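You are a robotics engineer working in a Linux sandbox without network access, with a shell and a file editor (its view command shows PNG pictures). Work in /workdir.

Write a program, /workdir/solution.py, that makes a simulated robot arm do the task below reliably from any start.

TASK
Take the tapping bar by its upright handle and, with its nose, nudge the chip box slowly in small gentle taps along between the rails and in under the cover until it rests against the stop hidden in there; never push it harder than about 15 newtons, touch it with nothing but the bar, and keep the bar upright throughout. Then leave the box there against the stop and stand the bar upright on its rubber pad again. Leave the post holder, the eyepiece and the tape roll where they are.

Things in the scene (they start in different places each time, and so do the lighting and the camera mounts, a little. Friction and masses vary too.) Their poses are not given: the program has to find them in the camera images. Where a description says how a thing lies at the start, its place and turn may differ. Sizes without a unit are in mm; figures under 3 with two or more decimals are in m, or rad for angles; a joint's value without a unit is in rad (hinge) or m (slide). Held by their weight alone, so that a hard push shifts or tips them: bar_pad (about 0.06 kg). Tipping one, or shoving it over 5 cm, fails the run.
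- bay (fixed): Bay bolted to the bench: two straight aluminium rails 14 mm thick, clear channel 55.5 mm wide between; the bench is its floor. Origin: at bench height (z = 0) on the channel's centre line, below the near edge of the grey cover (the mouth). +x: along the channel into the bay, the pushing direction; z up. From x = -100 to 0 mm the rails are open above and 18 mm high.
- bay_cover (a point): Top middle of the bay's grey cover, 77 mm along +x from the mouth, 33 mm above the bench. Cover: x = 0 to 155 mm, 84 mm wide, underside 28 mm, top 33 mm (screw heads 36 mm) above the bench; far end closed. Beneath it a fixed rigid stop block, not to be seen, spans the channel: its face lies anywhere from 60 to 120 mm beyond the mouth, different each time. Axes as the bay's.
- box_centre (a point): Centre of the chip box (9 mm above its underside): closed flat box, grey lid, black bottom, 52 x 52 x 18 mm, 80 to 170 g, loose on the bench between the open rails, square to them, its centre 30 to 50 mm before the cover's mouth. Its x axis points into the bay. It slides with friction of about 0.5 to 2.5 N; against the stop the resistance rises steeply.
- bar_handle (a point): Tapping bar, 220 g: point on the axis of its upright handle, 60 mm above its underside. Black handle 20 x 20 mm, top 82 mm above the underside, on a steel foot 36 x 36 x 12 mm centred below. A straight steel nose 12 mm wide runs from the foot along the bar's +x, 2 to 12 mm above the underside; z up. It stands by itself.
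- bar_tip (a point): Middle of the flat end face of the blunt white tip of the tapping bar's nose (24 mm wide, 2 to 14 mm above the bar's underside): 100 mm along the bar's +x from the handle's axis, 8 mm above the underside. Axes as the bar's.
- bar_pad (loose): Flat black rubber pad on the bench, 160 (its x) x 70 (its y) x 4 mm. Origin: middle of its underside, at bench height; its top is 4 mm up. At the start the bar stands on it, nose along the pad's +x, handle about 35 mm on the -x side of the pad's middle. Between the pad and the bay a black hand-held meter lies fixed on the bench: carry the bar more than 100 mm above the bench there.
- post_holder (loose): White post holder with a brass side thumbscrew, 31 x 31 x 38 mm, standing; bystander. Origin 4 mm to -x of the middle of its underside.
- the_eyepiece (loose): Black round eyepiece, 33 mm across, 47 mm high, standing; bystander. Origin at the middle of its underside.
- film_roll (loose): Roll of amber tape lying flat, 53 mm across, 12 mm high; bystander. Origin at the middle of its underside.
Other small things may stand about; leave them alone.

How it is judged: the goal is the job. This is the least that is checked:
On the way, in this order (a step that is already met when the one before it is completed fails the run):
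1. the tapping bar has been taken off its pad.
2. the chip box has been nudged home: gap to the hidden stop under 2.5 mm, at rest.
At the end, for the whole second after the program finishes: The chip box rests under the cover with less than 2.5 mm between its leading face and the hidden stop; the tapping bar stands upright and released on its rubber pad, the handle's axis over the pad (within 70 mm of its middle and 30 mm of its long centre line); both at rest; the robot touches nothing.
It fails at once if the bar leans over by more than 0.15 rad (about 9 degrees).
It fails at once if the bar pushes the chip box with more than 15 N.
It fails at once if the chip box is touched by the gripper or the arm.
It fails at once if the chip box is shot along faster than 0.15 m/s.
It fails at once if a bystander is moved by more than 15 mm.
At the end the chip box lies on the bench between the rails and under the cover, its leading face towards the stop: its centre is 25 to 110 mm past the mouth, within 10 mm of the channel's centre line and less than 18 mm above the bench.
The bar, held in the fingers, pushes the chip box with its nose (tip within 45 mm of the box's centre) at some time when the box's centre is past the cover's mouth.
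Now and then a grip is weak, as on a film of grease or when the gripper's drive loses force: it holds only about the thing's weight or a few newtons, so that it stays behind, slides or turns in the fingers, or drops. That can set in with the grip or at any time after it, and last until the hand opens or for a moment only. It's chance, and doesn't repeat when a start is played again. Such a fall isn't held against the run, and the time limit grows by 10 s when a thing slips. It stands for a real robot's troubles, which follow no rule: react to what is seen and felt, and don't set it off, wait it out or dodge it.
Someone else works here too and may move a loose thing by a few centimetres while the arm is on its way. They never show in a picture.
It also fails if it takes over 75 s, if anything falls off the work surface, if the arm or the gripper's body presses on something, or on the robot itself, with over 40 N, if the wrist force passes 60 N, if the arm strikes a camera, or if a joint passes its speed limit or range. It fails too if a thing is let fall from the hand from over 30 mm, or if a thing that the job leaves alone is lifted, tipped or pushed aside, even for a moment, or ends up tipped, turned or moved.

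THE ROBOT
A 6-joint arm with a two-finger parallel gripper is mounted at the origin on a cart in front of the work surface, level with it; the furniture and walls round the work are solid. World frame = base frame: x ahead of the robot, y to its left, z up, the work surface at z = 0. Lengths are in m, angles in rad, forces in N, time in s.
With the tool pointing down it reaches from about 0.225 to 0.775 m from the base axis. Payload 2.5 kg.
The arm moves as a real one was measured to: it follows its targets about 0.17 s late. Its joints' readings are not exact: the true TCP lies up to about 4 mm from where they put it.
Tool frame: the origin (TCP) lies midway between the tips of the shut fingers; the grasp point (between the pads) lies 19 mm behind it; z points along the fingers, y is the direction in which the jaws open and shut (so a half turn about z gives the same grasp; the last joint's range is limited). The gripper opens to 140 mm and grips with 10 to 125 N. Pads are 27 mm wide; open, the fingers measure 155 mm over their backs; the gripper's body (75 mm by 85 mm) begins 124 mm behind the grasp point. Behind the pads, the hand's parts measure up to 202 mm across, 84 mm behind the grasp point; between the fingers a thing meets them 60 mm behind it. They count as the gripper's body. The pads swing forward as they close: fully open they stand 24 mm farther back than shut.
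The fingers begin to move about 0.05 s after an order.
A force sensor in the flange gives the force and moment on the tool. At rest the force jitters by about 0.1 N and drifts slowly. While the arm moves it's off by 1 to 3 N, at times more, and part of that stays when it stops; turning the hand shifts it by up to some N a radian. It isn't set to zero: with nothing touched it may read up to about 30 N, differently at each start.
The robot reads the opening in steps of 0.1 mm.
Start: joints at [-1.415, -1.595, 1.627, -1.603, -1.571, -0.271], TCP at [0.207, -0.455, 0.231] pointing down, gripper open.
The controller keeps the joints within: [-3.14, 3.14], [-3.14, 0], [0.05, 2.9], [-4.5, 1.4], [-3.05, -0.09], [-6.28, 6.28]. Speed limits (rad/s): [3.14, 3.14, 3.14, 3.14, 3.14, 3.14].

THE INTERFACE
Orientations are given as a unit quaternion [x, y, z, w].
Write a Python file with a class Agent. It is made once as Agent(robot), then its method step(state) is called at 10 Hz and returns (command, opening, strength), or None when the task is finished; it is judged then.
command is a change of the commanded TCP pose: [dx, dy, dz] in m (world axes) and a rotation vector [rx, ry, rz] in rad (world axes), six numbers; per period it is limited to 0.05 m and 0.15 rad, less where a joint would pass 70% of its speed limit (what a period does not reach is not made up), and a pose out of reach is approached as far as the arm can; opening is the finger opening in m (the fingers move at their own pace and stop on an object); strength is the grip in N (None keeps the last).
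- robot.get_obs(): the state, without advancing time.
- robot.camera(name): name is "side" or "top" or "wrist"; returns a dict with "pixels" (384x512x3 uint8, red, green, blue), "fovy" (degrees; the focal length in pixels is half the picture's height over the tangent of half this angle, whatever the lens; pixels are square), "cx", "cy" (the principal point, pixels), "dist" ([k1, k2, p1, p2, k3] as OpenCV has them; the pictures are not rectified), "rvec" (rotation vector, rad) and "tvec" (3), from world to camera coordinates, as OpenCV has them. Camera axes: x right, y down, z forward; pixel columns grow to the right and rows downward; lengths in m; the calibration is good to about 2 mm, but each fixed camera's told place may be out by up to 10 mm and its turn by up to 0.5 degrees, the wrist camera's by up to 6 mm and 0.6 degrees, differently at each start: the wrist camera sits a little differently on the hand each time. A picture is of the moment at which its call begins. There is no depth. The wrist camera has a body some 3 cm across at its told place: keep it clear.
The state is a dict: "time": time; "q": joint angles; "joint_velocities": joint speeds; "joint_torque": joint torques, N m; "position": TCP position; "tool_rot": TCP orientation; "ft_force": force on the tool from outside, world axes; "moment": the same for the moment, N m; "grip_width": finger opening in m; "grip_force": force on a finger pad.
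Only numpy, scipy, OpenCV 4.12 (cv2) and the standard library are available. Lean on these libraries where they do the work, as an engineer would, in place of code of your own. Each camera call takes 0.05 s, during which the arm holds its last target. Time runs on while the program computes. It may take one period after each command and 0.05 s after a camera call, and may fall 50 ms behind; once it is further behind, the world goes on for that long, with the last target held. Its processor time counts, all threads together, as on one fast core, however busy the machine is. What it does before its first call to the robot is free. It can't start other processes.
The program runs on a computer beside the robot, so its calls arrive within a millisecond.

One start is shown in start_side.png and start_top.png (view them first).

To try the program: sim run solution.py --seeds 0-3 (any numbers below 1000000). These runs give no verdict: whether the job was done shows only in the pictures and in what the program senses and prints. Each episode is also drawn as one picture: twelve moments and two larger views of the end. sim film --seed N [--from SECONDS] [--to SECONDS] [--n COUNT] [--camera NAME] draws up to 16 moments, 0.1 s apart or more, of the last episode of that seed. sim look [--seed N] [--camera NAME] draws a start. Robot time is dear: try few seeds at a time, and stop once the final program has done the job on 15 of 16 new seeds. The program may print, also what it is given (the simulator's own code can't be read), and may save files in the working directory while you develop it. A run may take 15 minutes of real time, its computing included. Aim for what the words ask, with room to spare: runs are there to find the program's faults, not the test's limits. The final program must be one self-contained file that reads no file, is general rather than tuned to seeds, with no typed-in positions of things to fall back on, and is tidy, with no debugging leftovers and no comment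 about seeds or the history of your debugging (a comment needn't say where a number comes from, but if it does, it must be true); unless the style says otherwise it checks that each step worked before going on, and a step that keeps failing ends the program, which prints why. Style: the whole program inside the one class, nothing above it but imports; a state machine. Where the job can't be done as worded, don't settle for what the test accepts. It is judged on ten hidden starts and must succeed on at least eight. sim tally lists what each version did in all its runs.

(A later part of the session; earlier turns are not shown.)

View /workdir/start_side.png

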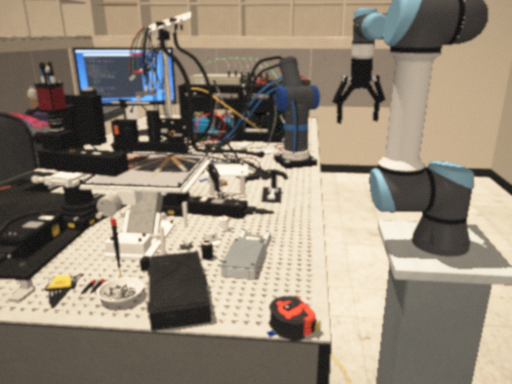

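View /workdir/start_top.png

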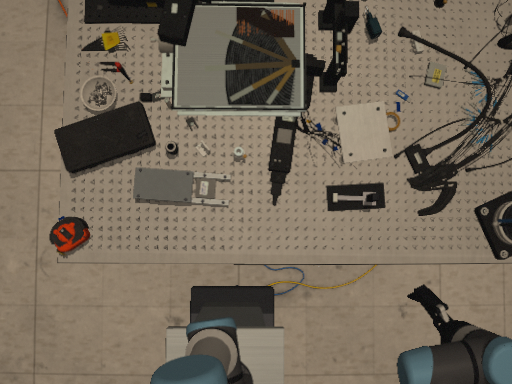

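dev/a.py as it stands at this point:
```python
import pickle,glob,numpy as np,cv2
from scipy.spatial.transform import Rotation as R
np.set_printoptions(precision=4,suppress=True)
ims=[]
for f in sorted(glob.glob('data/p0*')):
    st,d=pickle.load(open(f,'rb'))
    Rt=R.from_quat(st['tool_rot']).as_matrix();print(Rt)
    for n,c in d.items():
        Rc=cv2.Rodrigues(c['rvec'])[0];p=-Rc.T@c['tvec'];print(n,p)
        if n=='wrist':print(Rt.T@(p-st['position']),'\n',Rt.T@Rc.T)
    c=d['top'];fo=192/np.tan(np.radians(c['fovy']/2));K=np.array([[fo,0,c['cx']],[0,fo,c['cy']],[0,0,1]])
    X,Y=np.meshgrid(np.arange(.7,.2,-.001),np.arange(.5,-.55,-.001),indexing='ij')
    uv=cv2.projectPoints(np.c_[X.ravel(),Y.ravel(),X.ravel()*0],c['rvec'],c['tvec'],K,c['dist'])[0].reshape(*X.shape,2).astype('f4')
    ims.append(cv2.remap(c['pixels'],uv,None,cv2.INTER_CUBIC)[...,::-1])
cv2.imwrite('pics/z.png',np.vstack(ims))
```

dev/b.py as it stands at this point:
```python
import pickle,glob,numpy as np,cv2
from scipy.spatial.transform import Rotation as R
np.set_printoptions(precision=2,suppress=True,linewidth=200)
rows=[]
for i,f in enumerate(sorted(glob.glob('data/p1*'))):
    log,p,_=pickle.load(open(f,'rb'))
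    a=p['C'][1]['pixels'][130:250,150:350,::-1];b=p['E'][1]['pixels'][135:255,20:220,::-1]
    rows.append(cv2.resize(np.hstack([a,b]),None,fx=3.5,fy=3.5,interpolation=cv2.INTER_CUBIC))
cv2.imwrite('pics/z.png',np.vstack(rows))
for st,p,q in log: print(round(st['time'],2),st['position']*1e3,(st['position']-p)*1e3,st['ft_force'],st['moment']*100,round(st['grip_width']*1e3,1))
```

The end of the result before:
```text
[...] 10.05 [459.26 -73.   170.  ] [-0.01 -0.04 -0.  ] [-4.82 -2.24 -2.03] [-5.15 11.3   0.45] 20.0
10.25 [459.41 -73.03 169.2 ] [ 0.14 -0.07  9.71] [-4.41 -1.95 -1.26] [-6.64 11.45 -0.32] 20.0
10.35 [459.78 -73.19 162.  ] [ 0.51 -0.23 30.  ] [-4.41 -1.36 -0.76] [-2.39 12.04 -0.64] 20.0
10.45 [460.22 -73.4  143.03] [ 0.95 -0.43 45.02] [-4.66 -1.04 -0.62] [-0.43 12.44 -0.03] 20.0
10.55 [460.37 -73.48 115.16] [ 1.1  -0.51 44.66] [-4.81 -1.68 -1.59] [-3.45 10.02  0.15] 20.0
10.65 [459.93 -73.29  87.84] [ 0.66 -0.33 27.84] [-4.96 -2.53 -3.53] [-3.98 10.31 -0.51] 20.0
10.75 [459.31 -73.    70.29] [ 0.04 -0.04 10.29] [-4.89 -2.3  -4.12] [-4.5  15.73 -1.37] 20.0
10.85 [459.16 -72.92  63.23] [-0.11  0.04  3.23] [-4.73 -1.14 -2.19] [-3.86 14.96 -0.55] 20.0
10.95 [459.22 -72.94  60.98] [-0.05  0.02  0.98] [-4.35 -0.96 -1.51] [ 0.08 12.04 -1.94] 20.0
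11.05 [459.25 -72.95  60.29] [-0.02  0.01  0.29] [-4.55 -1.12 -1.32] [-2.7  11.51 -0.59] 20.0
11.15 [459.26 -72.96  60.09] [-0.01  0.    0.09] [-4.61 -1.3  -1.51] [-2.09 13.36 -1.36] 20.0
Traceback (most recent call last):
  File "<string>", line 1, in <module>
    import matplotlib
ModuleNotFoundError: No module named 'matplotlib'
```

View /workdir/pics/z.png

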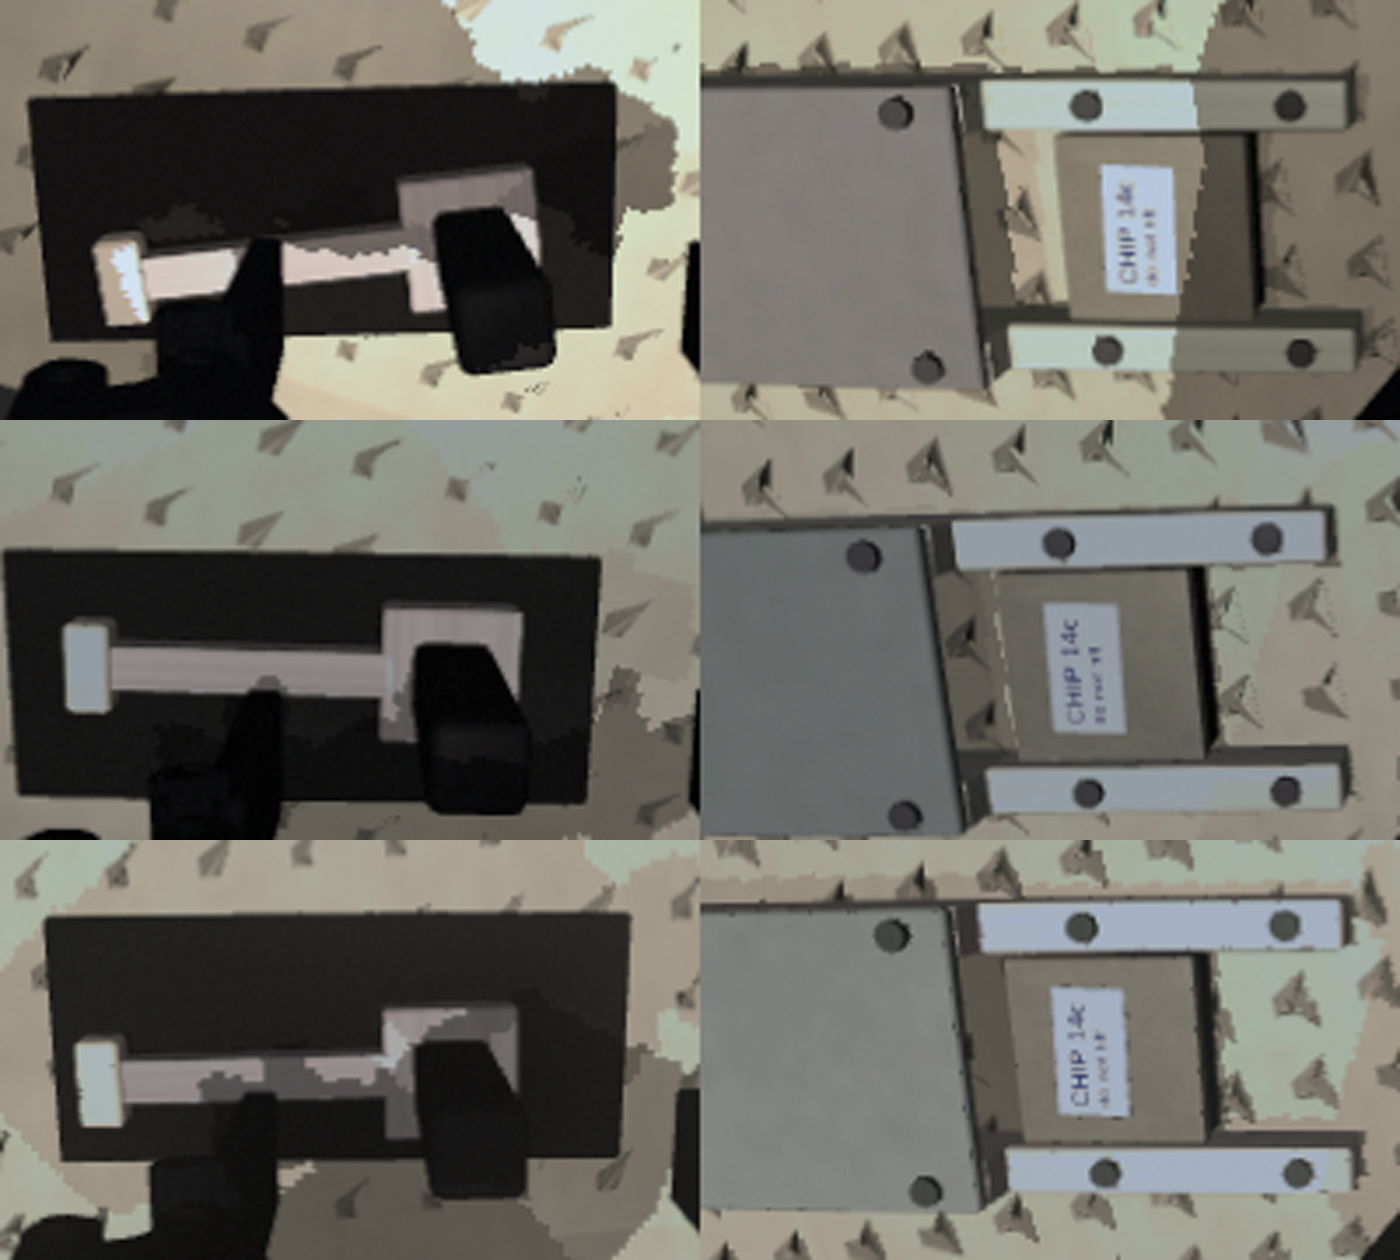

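```bash
cd /workdir; cat > dev/vision_part.py <<'E'
    # ------------------------------------------------------------------ geometry

    @staticmethod
    def frame(x=0.0, y=0.0, z=0.0, roll=0.0, pitch=0.0, yaw=0.0):
        """4x4 transform from a position and a rotation vector."""
        pose = np.eye(4)
        pose[:3, :3] = cv2.Rodrigues(np.array([roll, pitch, yaw], float))[0]
        pose[:3, 3] = x, y, z
        return pose

    @staticmethod
    def heading(pose):
        return np.arctan2(pose[1, 0], pose[0, 0])

    @staticmethod
    def apply(pose, points):
        return points @ pose[:3, :3].T + pose[:3, 3]

    def level(self, pose, z):
        """The upright pose at height z with the same place and heading."""
        return self.frame(pose[0, 3], pose[1, 3], z, yaw=self.heading(pose))

    # -------------------------------------------------------------------- models

    @staticmethod
    def outline(*faces):
        """Edge points of horizontal rectangles (x0, x1, y0, y1, z in mm, shade, sides).

        Shade is +1 for a face brighter than what surrounds it, -1 for a darker one, 0 for either.
        Sides: f(ront, +x), b(ack), l(eft, +y), r(ight). Rows: point, outward normal, shade.
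        """
        rows = []
        for x0, x1, y0, y1, z, shade, sides in faces:
            edges = {"f": ((x1, y0), (x1, y1), (1, 0)), "b": ((x0, y0), (x0, y1), (-1, 0)),
                     "l": ((x0, y1), (x1, y1), (0, 1)), "r": ((x0, y0), (x1, y0), (0, -1))}
            for start, end, normal in (edges[side] for side in sides):
                count = max(2, round(math.dist(start, end) / 3))
                for x, y in np.linspace(start, end, count + 2)[1:-1]:
                    rows.append([x / 1000, y / 1000, z / 1000, *normal, 0, shade])
        return np.array(rows)

    def build_models(self):
        def bar(shade):
            return self.outline((18, 88, -6, 6, 12, shade, "lr"), (88, 100, -12, 12, 14, shade, "flr"),
                                (-18, 18, -18, 18, 12, shade, "lrb"),
                                (-18, 18, -18, -6, 12, shade, "f"), (-18, 18, 6, 18, 12, shade, "f"))

        self.bar_model = bar(1)
        self.pad_model = self.outline((-80, 80, -35, 35, 4, -1, "fblr"))
        self.bay_model = self.outline((-100, -6, 27.75, 41.75, 18, 1, "blr"),
                                      (-100, -6, -41.75, -27.75, 18, 1, "blr"),
                                      (0, 155, -42, 42, 33, 0, "fblr"))
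        self.box_model = self.outline((-26, 26, -22, 22, 18, 1, "b"), (-26, 26, -22, 22, 18, 0, "f"),
                                      (-5, 14, -17, 17, 18, 1, "fblr"))

    # -------------------------------------------------------------------- vision

    def make_view(self, shot, wrist):
        height = shot["pixels"].shape[0]
        focal = height / 2 / np.tan(np.radians(shot["fovy"]) / 2)
        return {"image": shot["pixels"].astype(np.float32), "dist": np.asarray(shot["dist"], float),
                "K": np.array([[focal, 0, shot["cx"]], [0, focal, shot["cy"]], [0, 0, 1]]),
                "told": self.frame(*shot["tvec"], *shot["rvec"]), "wrist": wrist}

    def extrinsic(self, view, mount=None):
        if not view["wrist"]:
            return view["told"]
        return self.frame(*(self.mount if mount is None else mount)) @ view["told"]

    def project(self, view, points, mount=None):
        local = self.apply(self.extrinsic(view, mount), points)
        return cv2.projectPoints(local, np.zeros(3), np.zeros(3), view["K"], view["dist"])[0][:, 0]

    def search(self, view, model, guess, span, turn, cell, plain=None, allowed=None):
        """Slide and turn the model over a plan view of the picture; returns the best pose and its score.

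        span: half sizes of the searched area (world x, y); turn: half range of the heading;
        plain: points of the model where there should be no edges; allowed: test of a place (x, y).
        """
        middle = np.r_[(model[:, :2].max(0) + model[:, :2].min(0)) / 2, 0]
        radius = np.linalg.norm(model[:, :2] - middle[:2], axis=1).max()
        rim = int(radius / cell) + 6
        centre = self.apply(guess, middle)
        height = guess[2, 3] + model[:, 2].mean()
        xs, ys = (centre[i] + cell * np.arange(-int(span[i] / cell) - rim, int(span[i] / cell) + rim + 1)
                  for i in (0, 1))
        gx, gy = np.meshgrid(xs, ys)
        pixels = self.project(view, np.c_[gx.ravel(), gy.ravel(), np.full(gx.size, height)])
        plan = cv2.remap(cv2.GaussianBlur(view["image"], (0, 0), 0.6), pixels.reshape(*gx.shape, 2).astype(np.float32),
                         None, cv2.INTER_LINEAR, borderMode=cv2.BORDER_REPLICATE)
        plan = np.log(plan + 20)
        grey = plan.mean(2, keepdims=True)
        plan = grey + 2.5 * (plan - grey)
        dx, dy = cv2.Sobel(plan, -1, 1, 0) / 8, cv2.Sobel(plan, -1, 0, 1) / 8
        energy, along, across, slope_x, slope_y = (
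            cv2.GaussianBlur(term.mean(2), (0, 0), 0.6)
            for term in (dx * dx + dy * dy, dx * dx - dy * dy, 2 * dx * dy, dx, dy))
        norm = energy + 0.02 ** 2
        field = np.dstack([along / norm, across / norm, slope_x / np.sqrt(norm), slope_y / np.sqrt(norm),
                           energy / norm])
        eye = np.linalg.inv(self.extrinsic(view))[:3, 3]
        places = gx[rim:-rim, rim:-rim], gy[rim:-rim, rim:-rim]
        barred = 0 if allowed is None else ~allowed(*places)

        def cells(pose, points):
            ray = self.apply(pose, points) - eye
            flat = eye[:2] + ray[:, :2] * (height - eye[2]) / ray[:, 2:]
            index = np.clip(np.rint((flat - centre[:2]) / cell).astype(int) + rim, 0, 2 * rim)
            return index[:, 1], index[:, 0]

        best = None, -np.inf
        for offset in np.linspace(-turn, turn, 2 * int(turn * radius / (2.5 * cell) + 1) + 1):
            pose = self.frame(*centre, yaw=self.heading(guess) + offset) @ self.frame(*-middle)
            nx, ny = (model[:, 3:5] @ pose[:2, :2].T).T
            shade = model[:, 6]
            either = 1 - 0.5 * np.abs(shade)
            template = np.zeros((2 * rim + 1, 2 * rim + 1, 5), np.float32)
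            np.add.at(template, cells(pose, model[:, :3]),
                      np.c_[either * (nx * nx - ny * ny), either * 2 * nx * ny,
                            -0.5 * shade * nx, -0.5 * shade * ny, 0 * nx] / len(model))
            if plain is not None:
                np.add.at(template[..., 4], cells(pose, plain), -0.5 / len(plain))
            scores = cv2.matchTemplate(field, template, cv2.TM_CCORR) - barred
            row, column = np.unravel_index(scores.argmax(), scores.shape)
            if scores[row, column] > best[1]:
                pose[:2, 3] += np.array([places[0][row, column], places[1][row, column]]) - centre[:2]
                best = pose, scores[row, column]
        return best

    def match(self, view, model, pose, reach):
        """Look up to `reach` pixels across each model edge; returns model points, image points, normals."""
        points = self.apply(pose, model[:, :3])
        outward = model[:, 3:6] @ pose[:3, :3].T
        at = self.project(view, points)
        tangent = self.project(view, points + 0.001 * np.cross(pose[:3, 2], outward)) - at
        normal = np.c_[-tangent[:, 1], tangent[:, 0]] / np.linalg.norm(tangent, axis=1, keepdims=True)
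        offsets = np.arange(-reach - 1, reach + 1.1, 0.25)
        grid = (at[:, None] + offsets[:, None] * normal[:, None]).astype(np.float32)
        profile = cv2.remap(view["image"], grid, None, cv2.INTER_CUBIC, borderMode=cv2.BORDER_REPLICATE)
        slope = (profile[:, :-6] - profile[:, 6:]) / 1.5
        offsets = offsets[3:-3]
        shade = model[:, 6:]
        strength = np.where(shade == 0, np.sqrt((slope ** 2).mean(2)), shade * slope.mean(2))
        peak = (strength * np.exp(-0.5 * (offsets / (reach + 1)) ** 2)).argmax(1)
        inside = ((at > 3) & (at < np.array(view["image"].shape[1::-1]) - 4)).all(1)
        good = inside & (strength[np.arange(len(peak)), peak] > 4) & (peak > 0) & (peak < len(offsets) - 1)
        return model[good, :3], (at + offsets[peak, None] * normal)[good], normal[good]

    def misfit(self, view, matches, pose, mount=None):
        points, found, normal = matches
        return ((self.project(view, self.apply(pose, points), mount) - found) * normal).sum(1)

    def fit(self, view, model, guess, freedom, reaches=(4, 2, 1.5)):
        """Refine a pose on the picture's edges; returns it and the share of the model's edges that fit.

        freedom: how far each of x, y, z, roll, pitch, yaw (model axes) may be expected to be off.
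        """
        freedom = np.array(freedom)
        free = np.flatnonzero(freedom)
        basis = np.diag(freedom)[:, free]
        values = np.zeros(len(free))
        for reach in reaches:
            matches = self.match(view, model, guess @ self.frame(*basis @ values), reach)
            if len(matches[0]) < 10:
                return guess, 0.0
            result = least_squares(
                lambda v: np.r_[self.misfit(view, matches, guess @ self.frame(*basis @ v)), 0.5 * v],
                values, loss="cauchy", f_scale=reach / 3, diff_step=1e-3, ftol=1e-2, max_nfev=8)
            values = result.x
        return guess @ self.frame(*basis @ values), np.sum(np.abs(result.fun[:-len(free)]) < 0.8) / len(model)

    def solve_mount(self, sightings):
        """Wrist camera's mounting error from views of things that stood still meanwhile.

        sightings: for each thing its model and a list of (view, pose fitted in that view).
        Returns the correction and the typical misfit that is left, in pixels.
        """
        prior = np.array([0.004] * 3 + [0.007] * 3)
        things = [(seen[-1][1], [(view, self.match(view, model, pose, 1.5)) for view, pose in seen])
                  for model, seen in sightings]

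        def residuals(values):
            parts = [values[:6]]
            for (guess, views), (x, y, yaw) in zip(things, 0.01 * values[6:].reshape(-1, 3)):
                pose = guess @ self.frame(x, y, yaw=yaw)
                parts += [self.misfit(view, matches, pose, prior * values[:6]) for view, matches in views]
            return np.concatenate(parts)

        values = least_squares(residuals, np.zeros(6 + 3 * len(things)), ftol=1e-2, max_nfev=5).x
        result = least_squares(residuals, values, loss="soft_l1", f_scale=0.5, ftol=1e-2, max_nfev=5)
        return prior * result.x[:6], np.median(np.abs(result.fun))
E
cat > dev/t.py <<'E'
import pickle,glob,time,sys,math,numpy as np,cv2
from scipy.optimize import least_squares
np.set_printoptions(precision=2,suppress=True,linewidth=200);cv2.setNumThreads(1)
exec('class A:\n'+open('dev/vision_part.py').read())
a=A();a.build_models();a.mount=np.zeros(6)
def show(T):return np.r_[T[:3,3]*1e3,np.degrees(a.heading(T))]
def draw(v,items,box,k=4):
    im=cv2.resize(v['image'].astype('u1')[...,::-1],None,fx=k,fy=k,interpolation=cv2.INTER_CUBIC)
    for m,T in items:
        for u in a.project(v,a.apply(T,m[:,:3])): cv2.circle(im,tuple(int(round(x)) for x in (u+.5)*k-.5),1,(0,0,255),-1)
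    return im[box[0]*k:box[1]*k,box[2]*k:box[3]*k]
if __name__=='__main__':
  rows=[]
  for f in sorted(glob.glob('data/p1*')):
    log,p,(b,pd)=pickle.load(open(f,'rb'));a.mount=np.zeros(6)
    V={k:a.make_view(x[1],'top' not in k) for k,x in p.items()}
    pad=a.frame(pd[1],pd[2],yaw=pd[3]);S=[(a.pad_model,[]),(a.bar_model,[])]
    for k in 'AB':
        t=time.time();P,s=a.search(V[k],a.pad_model,pad,(.06,.06),.4,.003);t1=time.time();P,q=a.fit(V[k],a.pad_model,P,(.005,.005,.006,0,0,.05));t2=time.time()
        B,s2=a.search(V[k],a.bar_model,P@a.frame(-.035,0,.004),(.03,.03),.3,.002);B,q2=a.fit(V[k],a.bar_model,B,(.005,.005,0,0,0,.05))
        print(k,show(P),round(s,2),round(q,2),show(B),round(s2,2),round(q2,2),np.array([t1-t,t2-t1,time.time()-t2]))
        S[0][1].append((V[k],P));S[1][1].append((V[k],B))
    t=time.time();a.mount,r=a.solve_mount(S);print('mount',a.mount*1e3,r,time.time()-t)
    for k in 'ABC':
        P2,q=a.fit(V[k],a.pad_model,a.level(P,0),(.005,.005,0,0,0,.05),(8,4,2,1.5));B2,q2=a.fit(V[k],a.bar_model,P2@np.linalg.inv(P)@B,(.005,.005,0,0,0,.05))
        print(k,show(P2),round(q,2),show(B2),round(q2,2))
    bay=a.frame(b[1],b[2],yaw=b[3])@a.frame(-.03)
    for k in 'DE':
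        Y,s=a.search(V[k],a.bay_model,bay,(.04,.04),.15,.002);Y,q=a.fit(V[k],a.bay_model,Y,(.005,.005,.002,0,0,.05))
        X,s2=a.search(V[k],a.box_model,Y@a.frame(-.04),(.05,.05),0,.0015);X,q2=a.fit(V[k],a.box_model,X,(.003,.003,0,0,0,.03))
        print(k,show(Y),round(s,2),round(q,2),show(np.linalg.inv(Y)@X),round(s2,2),round(q2,2))
    rows.append(np.hstack([draw(V['C'],[(a.pad_model,P2),(a.bar_model,B2)],(135,240,150,350)),draw(V['E'],[(a.bay_model,Y),(a.box_model,X)],(145,250,20,220))]))
  cv2.imwrite('pics/z.png',np.vstack(rows))
E
python3 dev/t.py
```

View /workdir/pics/z.png

```text
A [ 406.39 -274.68   -3.58  109.62] 0.91 0.99 [ 414.15 -313.52    0.42  114.69] 0.84 0.89 [0.04 0.01 0.04]
B [ 409.41 -269.1    -3.9   109.52] 0.87 0.94 [ 417.1  -307.88    0.1   114.65] 0.83 0.92 [0.04 0.01 0.04]
mount [ 0.92 -5.2  -1.27  0.4   0.72 -0.19] 0.0754181701303049 0.0280148983001709
A [ 404.41 -270.14    0.    109.59] 0.97 [ 412.08 -308.86    4.    114.58] 0.83
B [ 404.47 -269.83    0.    109.45] 0.89 [ 412.07 -308.21    4.    114.55] 0.92
C [ 404.25 -270.68    0.    109.61] 0.72 [ 411.69 -308.68    4.    114.55] 0.66
D [442.15 164.83  -2.57  83.83] 0.72 0.86 [-46.18  -1.11   0.    -0.55] 0.85 0.88
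E [441.63 164.7   -4.04  83.84] 0.65 0.7 [-45.97  -1.17   0.    -0.88] 0.86 0.73
A [ 408.33 -310.81    3.57  103.29] 0.93 1.0 [ 421.85 -348.36    7.57  102.43] 0.83 0.88 [0.04 0.01 0.04]
B [ 409.18 -310.91    3.26  103.28] 0.87 0.97 [ 422.49 -348.33    7.26  102.33] 0.82 0.89 [0.04 0.01 0.03]
mount [ 0.78 -1.16 -0.05 -2.58 -0.23 -0.29] 0.04878300145342919 0.019991397857666016
A [ 408.29 -309.98    0.    103.22] 0.92 [ 421.75 -347.15    4.    102.46] 0.88
B [ 408.23 -310.24    0.    103.26] 0.97 [ 421.52 -347.73    4.    102.3 ] 0.9
C [ 407.63 -309.63    0.    103.27] 0.59 [ 420.94 -348.62    4.    102.47] 0.81
D [488.97  80.28   6.85  85.03] 0.68 0.77 [-37.19  -0.35   0.    -0.12] 0.91 0.92
E [487.54  80.86   3.38  85.39] 0.7 0.64 [-37.08   1.35   0.    -0.24] 0.8 0.73
A [ 419.14 -319.2    -4.97   84.42] 0.93 1.0 [ 409.22 -348.97   -0.97   85.59] 0.82 0.89 [0.03 0.01 0.04]
B [ 419.97 -316.68   -5.77   84.31] 0.93 0.95 [ 409.99 -346.2    -1.77   85.55] 0.81 0.92 [0.04 0.01 0.04]
mount [-0.74 -2.94 -0.68 -2.19 -0.29 -0.04] 0.09882647499247764 0.021687984466552734
A [ 418.07 -317.88    0.     84.41] 0.86 [ 408.18 -347.93    4.     85.48] 0.83
B [ 418.33 -318.39    0.     84.31] 0.85 [ 408.55 -347.      4.     85.46] 0.89
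C [ 418.   -316.44    0.     84.55] 0.51 [ 408.26 -346.92    4.     85.28] 0.72
D [496.23  96.64  -2.86  80.15] 0.68 0.88 [-33.31   0.34   0.    -0.49] 0.87 0.92
E [495.32  96.71  -5.12  80.29] 0.67 0.65 [-32.92   1.36   0.    -0.29] 0.88 0.84
```

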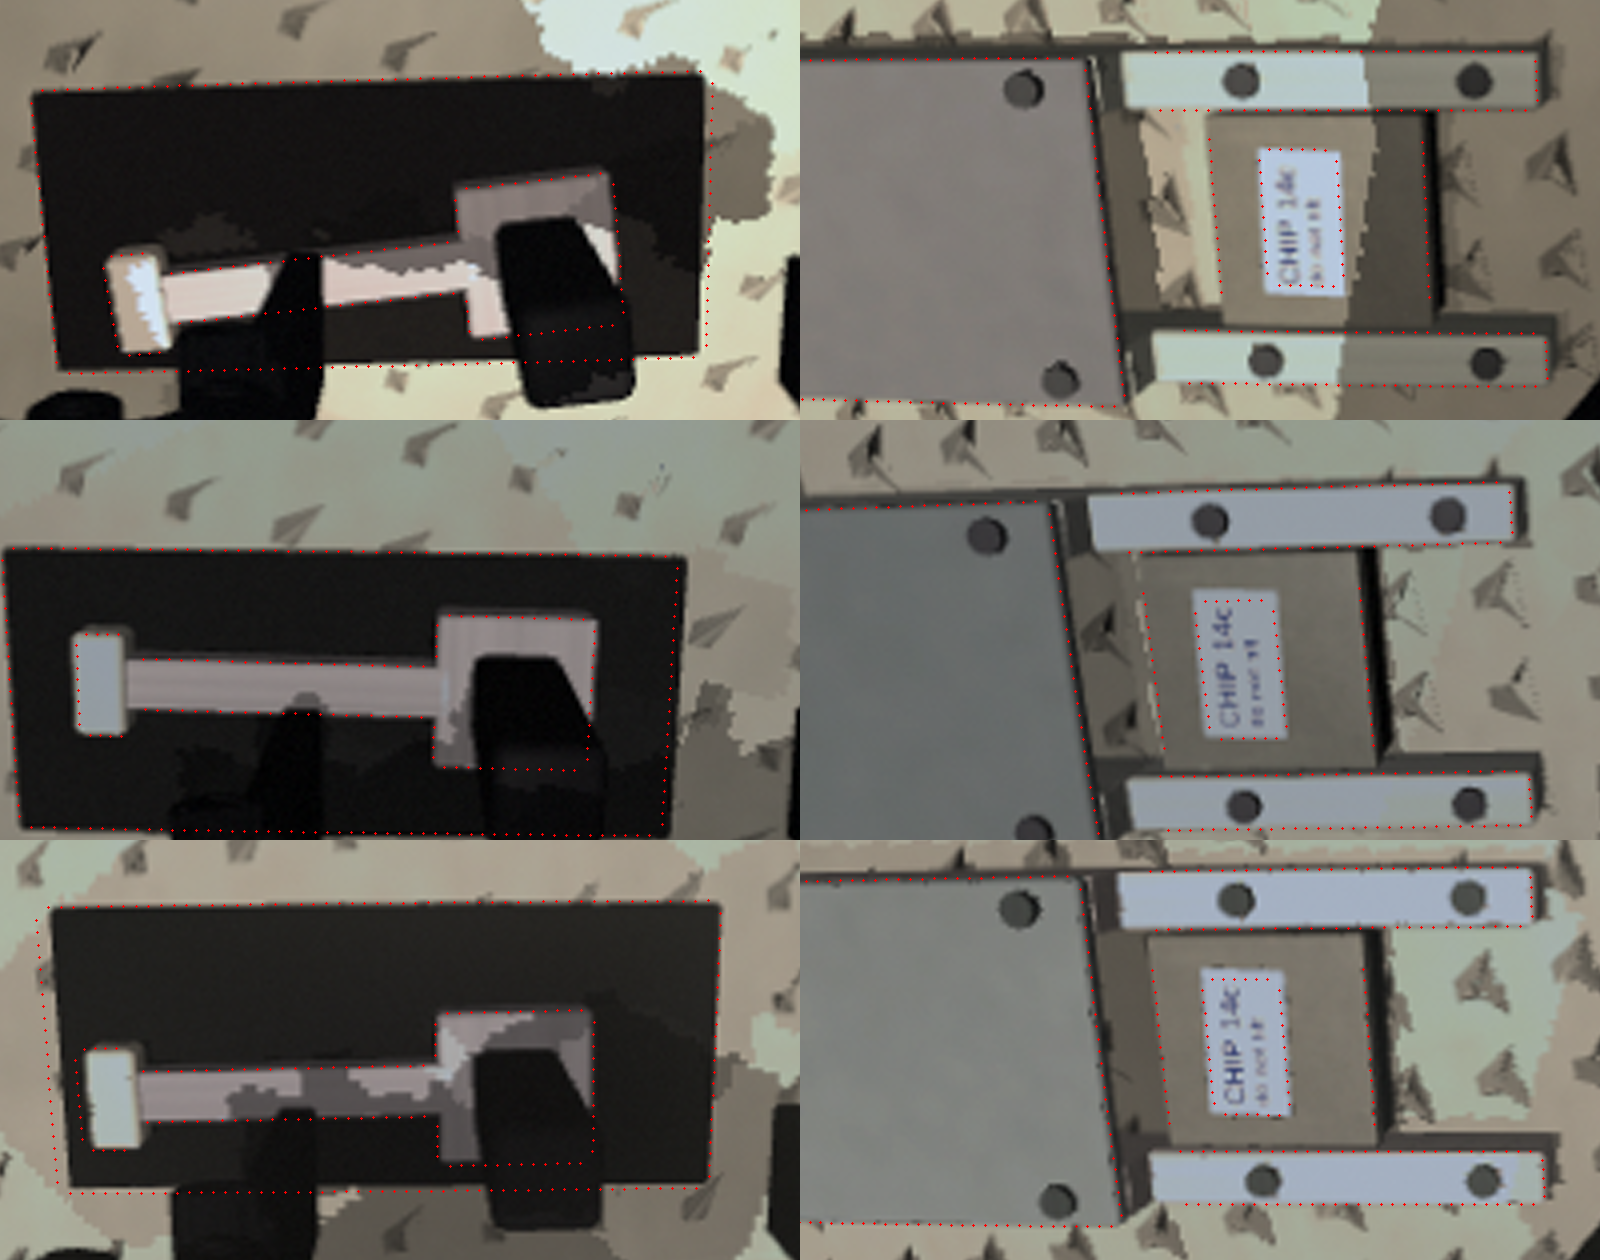

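```bash
cd /workdir; python3 - <<'E'
s=open('dev/vision_part.py').read()
s=s.replace('diff_step=1e-3, ','').replace('(-5, 14, -17, 17, 18, 1, "fblr")','(-5.5, 14.5, -18, 18, 18, 1, "fblr")')
s=s.replace('''for each thing its model and a list''','''for each thing its model, its height and a list''')
s=s.replace('''things = [(seen[-1][1], [(view, self.match(view, model, pose, 1.5)) for view, pose in seen])
                  for model, seen in sightings]''','''things = [(self.level(seen[-1][1], z), [(view, self.match(view, model, pose, 1.5)) for view, pose in seen])
                  for model, z, seen in sightings]''')
open('dev/vision_part.py','w').write(s)
s=open('dev/t.py').read()
s=s.replace('S=[(a.pad_model,[]),(a.bar_model,[])]','S=[(a.pad_model,0,[]),(a.bar_model,.004,[])]').replace('S[0][1]','S[0][2]').replace('S[1][1]','S[1][2]')
open('dev/t.py','w').write(s)
E
python3 dev/t.py
```

```bash
cd /workdir; mkdir -p tops; for i in 1 2 3 5 6 7 8 9 10 11 12 13 14 15 16; do cp pics/look_$i.png tops/a$i.png; done; for s in $(seq 100 139); do f=$(sim look --seed $s --camera top | awk '{print $2}'); mv $f tops/b$s.png; done; ls tops | wc -l
cat > dev/t2.py <<'E'
exec(open('dev/t.py').read().split("if __name__")[0])
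cam=pickle.load(open(sorted(glob.glob('data/p0*'))[0],'rb'))[1]['top']
plain=np.array([[x,y,.033] for x in np.arange(.02,.14,.004) for y in np.arange(-.028,.029,.004)])
both=np.vstack([a.pad_model,a.bar_model+[-.035,0,.004,0,0,0,0]])
ok=lambda x,y:(np.hypot(x,y)<.7)
ims=[]
for f in sorted(glob.glob('tops/*')):
    cam['pixels']=cv2.imread(f)[...,::-1];v=a.make_view(cam,False);t=time.time()
    Y,s=a.search(v,a.bay_model,a.frame(.5),(.2,.55),np.pi,.004,plain,ok);t1=time.time()
    P,s2=a.search(v,both,a.frame(.5),(.2,.55),np.pi,.004,None,ok);t2=time.time()
    c=a.apply(Y,np.array([.03,0,0]))
    Y2,s3=a.search(v,a.bay_model,a.frame(.5),(.2,.55),np.pi,.004,plain,lambda x,y:ok(x,y)&(np.hypot(x-c[0],y-c[1])>.04))
    P2,s4=a.search(v,both,a.frame(.5),(.2,.55),np.pi,.004,None,lambda x,y:ok(x,y)&(np.hypot(x-P[0,3],y-P[1,3])>.04))
    print(f,show(Y),np.array([s,s3]),show(P),np.array([s2,s4]),round(t2-t,2))
E
python3 dev/t2.py
```

```text
A [ 406.39 -274.68   -3.58  109.62] 0.91 0.99 [ 414.15 -313.52    0.42  114.69] 0.84 0.89 [0.05 0.01 0.05]
B [ 409.41 -269.1    -3.9   109.52] 0.87 0.94 [ 417.1  -307.88    0.1   114.65] 0.83 0.92 [0.05 0.01 0.05]
mount [ 0.89 -5.94  2.48  0.61  0.8  -0.13] 0.07281542889740841 0.0372159481048584
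A [ 403.83 -269.65    0.    109.62] 0.99 [ 411.58 -308.49    4.    114.69] 0.89
B [ 403.82 -269.66    0.    109.51] 0.93 [ 411.54 -308.43    4.    114.65] 0.92
C [ 403.42 -269.93    0.    109.63] 0.86 [ 410.9  -308.88    4.    114.64] 0.8
D [442.11 164.89   1.15  83.81] 0.74 0.85 [-46.27  -0.24   0.    -0.88] 0.89 0.99
E [441.63 164.7   -0.24  83.84] 0.66 0.71 [-45.91   0.17   0.    -1.74] 0.88 0.87
A [ 408.33 -310.81    3.57  103.29] 0.93 1.0 [ 421.85 -348.36    7.57  102.43] 0.83 0.88 [0.05 0.01 0.04]
B [ 409.18 -310.91    3.26  103.28] 0.87 0.97 [ 422.49 -348.33    7.26  102.33] 0.82 0.89 [0.04 0.01 0.04]
mount [ 0.8  -0.68 -3.17 -3.1  -0.3  -0.31] 0.051434113877400316 0.021773815155029297
A [ 408.77 -310.26    0.    103.24] 1.0 [ 422.24 -347.73    4.    102.42] 0.88
B [ 408.83 -310.27    0.    103.28] 0.97 [ 422.08 -347.71    4.    102.33] 0.89
C [ 408.38 -310.79    0.    103.25] 0.86 [ 421.62 -348.44    4.    102.37] 0.87
D [488.98  80.27   3.67  85.04] 0.67 0.78 [-37.21   0.17   0.    -0.68] 0.92 1.0
E [487.5   80.9    0.14  85.39] 0.69 0.65 [-37.09   0.05   0.    -1.3 ] 0.82 0.94
A [ 419.14 -319.2    -4.97   84.42] 0.93 1.0 [ 409.22 -348.97   -0.97   85.59] 0.82 0.89 [0.04 0.01 0.05]
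B [ 419.97 -316.68   -5.77   84.31] 0.93 0.95 [ 409.99 -346.2    -1.77   85.55] 0.81 0.92 [0.04 0.01 0.04]
mount [-0.77 -4.02  4.91 -1.86 -0.21  0.01] 0.09527156236509778 0.02434825897216797
A [ 417.72 -317.18    0.     84.43] 1.0 [ 407.78 -346.92    4.     85.57] 0.89
B [ 417.72 -317.31    0.     84.31] 0.95 [ 407.76 -346.8     4.     85.59] 0.92
C [ 417.36 -317.72    0.     84.46] 0.86 [ 407.18 -347.33    4.     85.51] 0.86
D [496.18  96.67   2.79  80.17] 0.71 0.87 [-33.39   0.36   0.    -1.49] 0.86 0.91
E [495.21  96.9    0.26  80.35] 0.7 0.66 [-32.98   0.25   0.    -1.34] 0.89 1.0
```

```text
55
tops/a1.png [497.56 144.58   0.    94.29] [0.49 0.34] [ 432. -300.    0.   90.] [0.78 0.44] 1.41
tops/a10.png [477.56 176.58   0.    94.29] [0.52 0.32] [ 416. -228.    0.   90.] [0.8  0.41] 1.4
tops/a11.png [467.4  176.81   0.    81.43] [0.57 0.41] [ 396.   -212.      0.    109.29] [0.71 0.4 ] 1.38
tops/a12.png [455.4   24.81   0.    81.43] [0.56 0.29] [ 360.   -344.      0.     77.14] [0.75 0.42] 1.36
tops/a13.png [489.56  80.58   0.    94.29] [0.41 0.37] [ 440. -340.    0.   90.] [0.84 0.42] 1.33
tops/a14.png [465.44  40.58   0.    85.71] [0.56 0.34] [ 428.   -380.      0.     83.57] [0.82 0.46] 1.28
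tops/a15.png [437.56  40.58   0.    94.29] [0.53 0.44] [ 376. -368.    0.   90.] [0.83 0.41] 1.27
tops/a16.png [433.38  65.19   0.    77.14] [0.41 0.34] [ 364.   -364.      0.    109.29] [0.83 0.4 ] 1.35
tops/a2.png [455.4  164.81   0.    81.43] [0.5  0.29] [ 412.   -232.      0.     96.43] [0.85 0.42] 1.33
tops/a3.png [487.5 212.5   0.   90. ] [0.43 0.29] [ 448.   -192.      0.    109.29] [0.84 0.39] 1.32
tops/a5.png [447.4  104.81   0.    81.43] [0.36 0.21] [ 368.   -308.      0.     83.57] [0.77 0.42] 1.28
tops/a6.png [417.44 160.58   0.    85.71] [0.43 0.32] [ 372.   -268.      0.    109.29] [0.69 0.38] 1.22
tops/a7.png [481.44  84.58   0.    85.71] [0.35 0.22] [ 388.   -300.      0.    102.86] [0.8 0.4] 1.26
tops/a8.png [509.44 128.58   0.    85.71] [0.5  0.34] [ 416.   -256.      0.     77.14] [0.87 0.45] 1.28
tops/a9.png [435.5  92.5   0.   90. ] [0.34 0.28] [ 416.   -336.      0.     83.57] [0.84 0.41] 1.3
tops/b100.png [485.38 121.19   0.    77.14] [0.54 0.34] [ 408. -300.    0.   90.] [0.88 0.43] 1.35
tops/b101.png [453.44 148.58   0.    85.71] [0.48 0.37] [ 360. -284.    0.   90.] [0.83 0.44] 1.27
tops/b102.png [485.44  92.58   0.    85.71] [0.57 0.43] [ 464.   -328.      0.    115.71] [0.82 0.42] 1.28
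tops/b103.png [429.56 160.58   0.    94.29] [0.38 0.28] [ 376.   -220.      0.     70.71] [0.81 0.39] 1.25
tops/b104.png [447.4  132.81   0.    81.43] [0.58 0.38] [ 384. -292.    0.   90.] [0.86 0.43] 1.21
tops/b105.png [467.5 164.5   0.   90. ] [0.33 0.24] [ 392. -312.    0.   90.] [0.81 0.42] 1.22
tops/b106.png [491.5 108.5   0.   90. ] [0.59 0.43] [ 408.   -360.      0.     96.43] [0.79 0.41] 1.27
tops/b107.png [457.56  84.58   0.    94.29] [0.4  0.28] [ 372.   -360.      0.    115.71] [0.81 0.4 ] 1.3
tops/b108.png [493.56 144.58   0.    94.29] [0.52 0.37] [ 416.   -244.      0.     70.71] [0.86 0.46] 1.24
tops/b109.png [451.4  120.81   0.    81.43] [0.43 0.29] [ 388.   -344.      0.    102.86] [0.88 0.44] 1.23
tops/b110.png [461.44 172.58   0.    85.71] [0.4  0.25] [ 344.   -244.      0.     96.43] [0.82 0.38] 1.23
tops/b111.png [495.5  48.5   0.   90. ] [0.5  0.36] [ 436.   -368.      0.    109.29] [0.82 0.43] 1.25
tops/b112.png [441.38 161.19   0.    77.14] [0.52 0.36] [ 420. -276.    0.   90.] [0.75 0.4 ] 1.27
tops/b113.png [469.44 156.58   0.    85.71] [0.4 0.3] [ 404.   -252.      0.     96.43] [0.73 0.4 ] 1.24
tops/b114.png [451.5 184.5   0.   90. ] [0.37 0.22] [ 376.   -232.      0.    109.29] [0.81 0.41] 1.27
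tops/b115.png [505.56  80.58   0.    94.29] [0.44 0.35] [ 424.   -372.      0.     96.43] [0.8  0.39] 1.23
tops/b116.png [453.44  92.58   0.    85.71] [0.5 0.4] [ 348. -364.    0.   90.] [0.77 0.42] 1.22
tops/b117.png [527.4   68.81   0.    81.43] [0.5  0.36] [ 416.   -300.      0.    102.86] [0.79 0.39] 1.23
tops/b118.png [483.4  164.81   0.    81.43] [0.42 0.32] [ 400.   -288.      0.     96.43] [0.83 0.4 ] 1.24
tops/b119.png [475.4  100.81   0.    81.43] [0.49 0.39] [ 392.   -328.      0.     83.57] [0.78 0.4 ] 1.27
tops/b120.png [435.4  148.81   0.    81.43] [0.41 0.33] [ 416.   -240.      0.     77.14] [0.82 0.39] 1.36
tops/b121.png [397.44 120.58   0.    85.71] [0.64 0.42] [ 356. -288.    0.   90.] [0.8 0.4] 1.37
tops/b122.png [439.4  184.81   0.    81.43] [0.55 0.37] [ 376. -248.    0.   90.] [0.82 0.43] 1.38
tops/b123.png [533.44  96.58   0.    85.71] [0.48 0.3 ] [ 416.   -308.      0.     83.57] [0.8  0.42] 1.39
tops/b124.png [383.5  84.5   0.   90. ] [0.49 0.34] [ 332. -376.    0.   90.] [0.82 0.44] 1.42
tops/b125.png [507.4  120.81   0.    81.43] [0.3  0.21] [ 432.   -324.      0.     96.43] [0.82 0.4 ] 1.38
tops/b126.png [481.44  84.58   0.    85.71] [0.48 0.41] [ 404.   -364.      0.     96.43] [0.77 0.43] 1.4
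tops/b127.png [465.56  60.58   0.    94.29] [0.37 0.36] [ 444.   -348.      0.     83.57] [0.84 0.42] 1.4
tops/b128.png [485.44 152.58   0.    85.71] [0.64 0.41] [ 448.   -256.      0.     77.14] [0.7  0.44] 1.44
tops/b129.png [481.56 200.58   0.    94.29] [0.59 0.41] [ 412.   -236.      0.     77.14] [0.76 0.42] 1.43
tops/b130.png [459.5 176.5   0.   90. ] [0.46 0.31] [ 400.   -260.      0.     77.14] [0.79 0.41] 1.39
tops/b131.png [483.4  172.81   0.    81.43] [0.43 0.33] [ 420.   -276.      0.     70.71] [0.71 0.39] 1.4
tops/b132.png [437.56 200.58   0.    94.29] [0.32 0.27] [ 376.   -232.      0.     70.71] [0.75 0.4 ] 1.45
tops/b133.png [483.5 104.5   0.   90. ] [0.33 0.25] [ 408.   -328.      0.     96.43] [0.81 0.42] 1.37
tops/b134.png [459.5 132.5   0.   90. ] [0.54 0.35] [ 348.   -308.      0.     70.71] [0.83 0.43] 1.36
tops/b135.png [501.56  44.58   0.    94.29] [0.53 0.39] [ 412.   -328.      0.     83.57] [0.83 0.39] 1.37
tops/b136.png [475.4  208.81   0.    81.43] [0.35 0.26] [ 404. -180.    0.   90.] [0.81 0.39] 1.4
tops/b137.png [509.56 192.58   0.    94.29] [0.5  0.34] [ 436.   -184.      0.     70.71] [0.81 0.42] 1.34
tops/b138.png [429.56 156.58   0.    94.29] [0.53 0.35] [ 340.   -296.      0.     77.14] [0.75 0.41] 1.41
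tops/b139.png [477.38 133.19   0.    77.14] [0.6  0.41] [ 384.   -248.      0.    109.29] [0.8  0.41] 1.37
```

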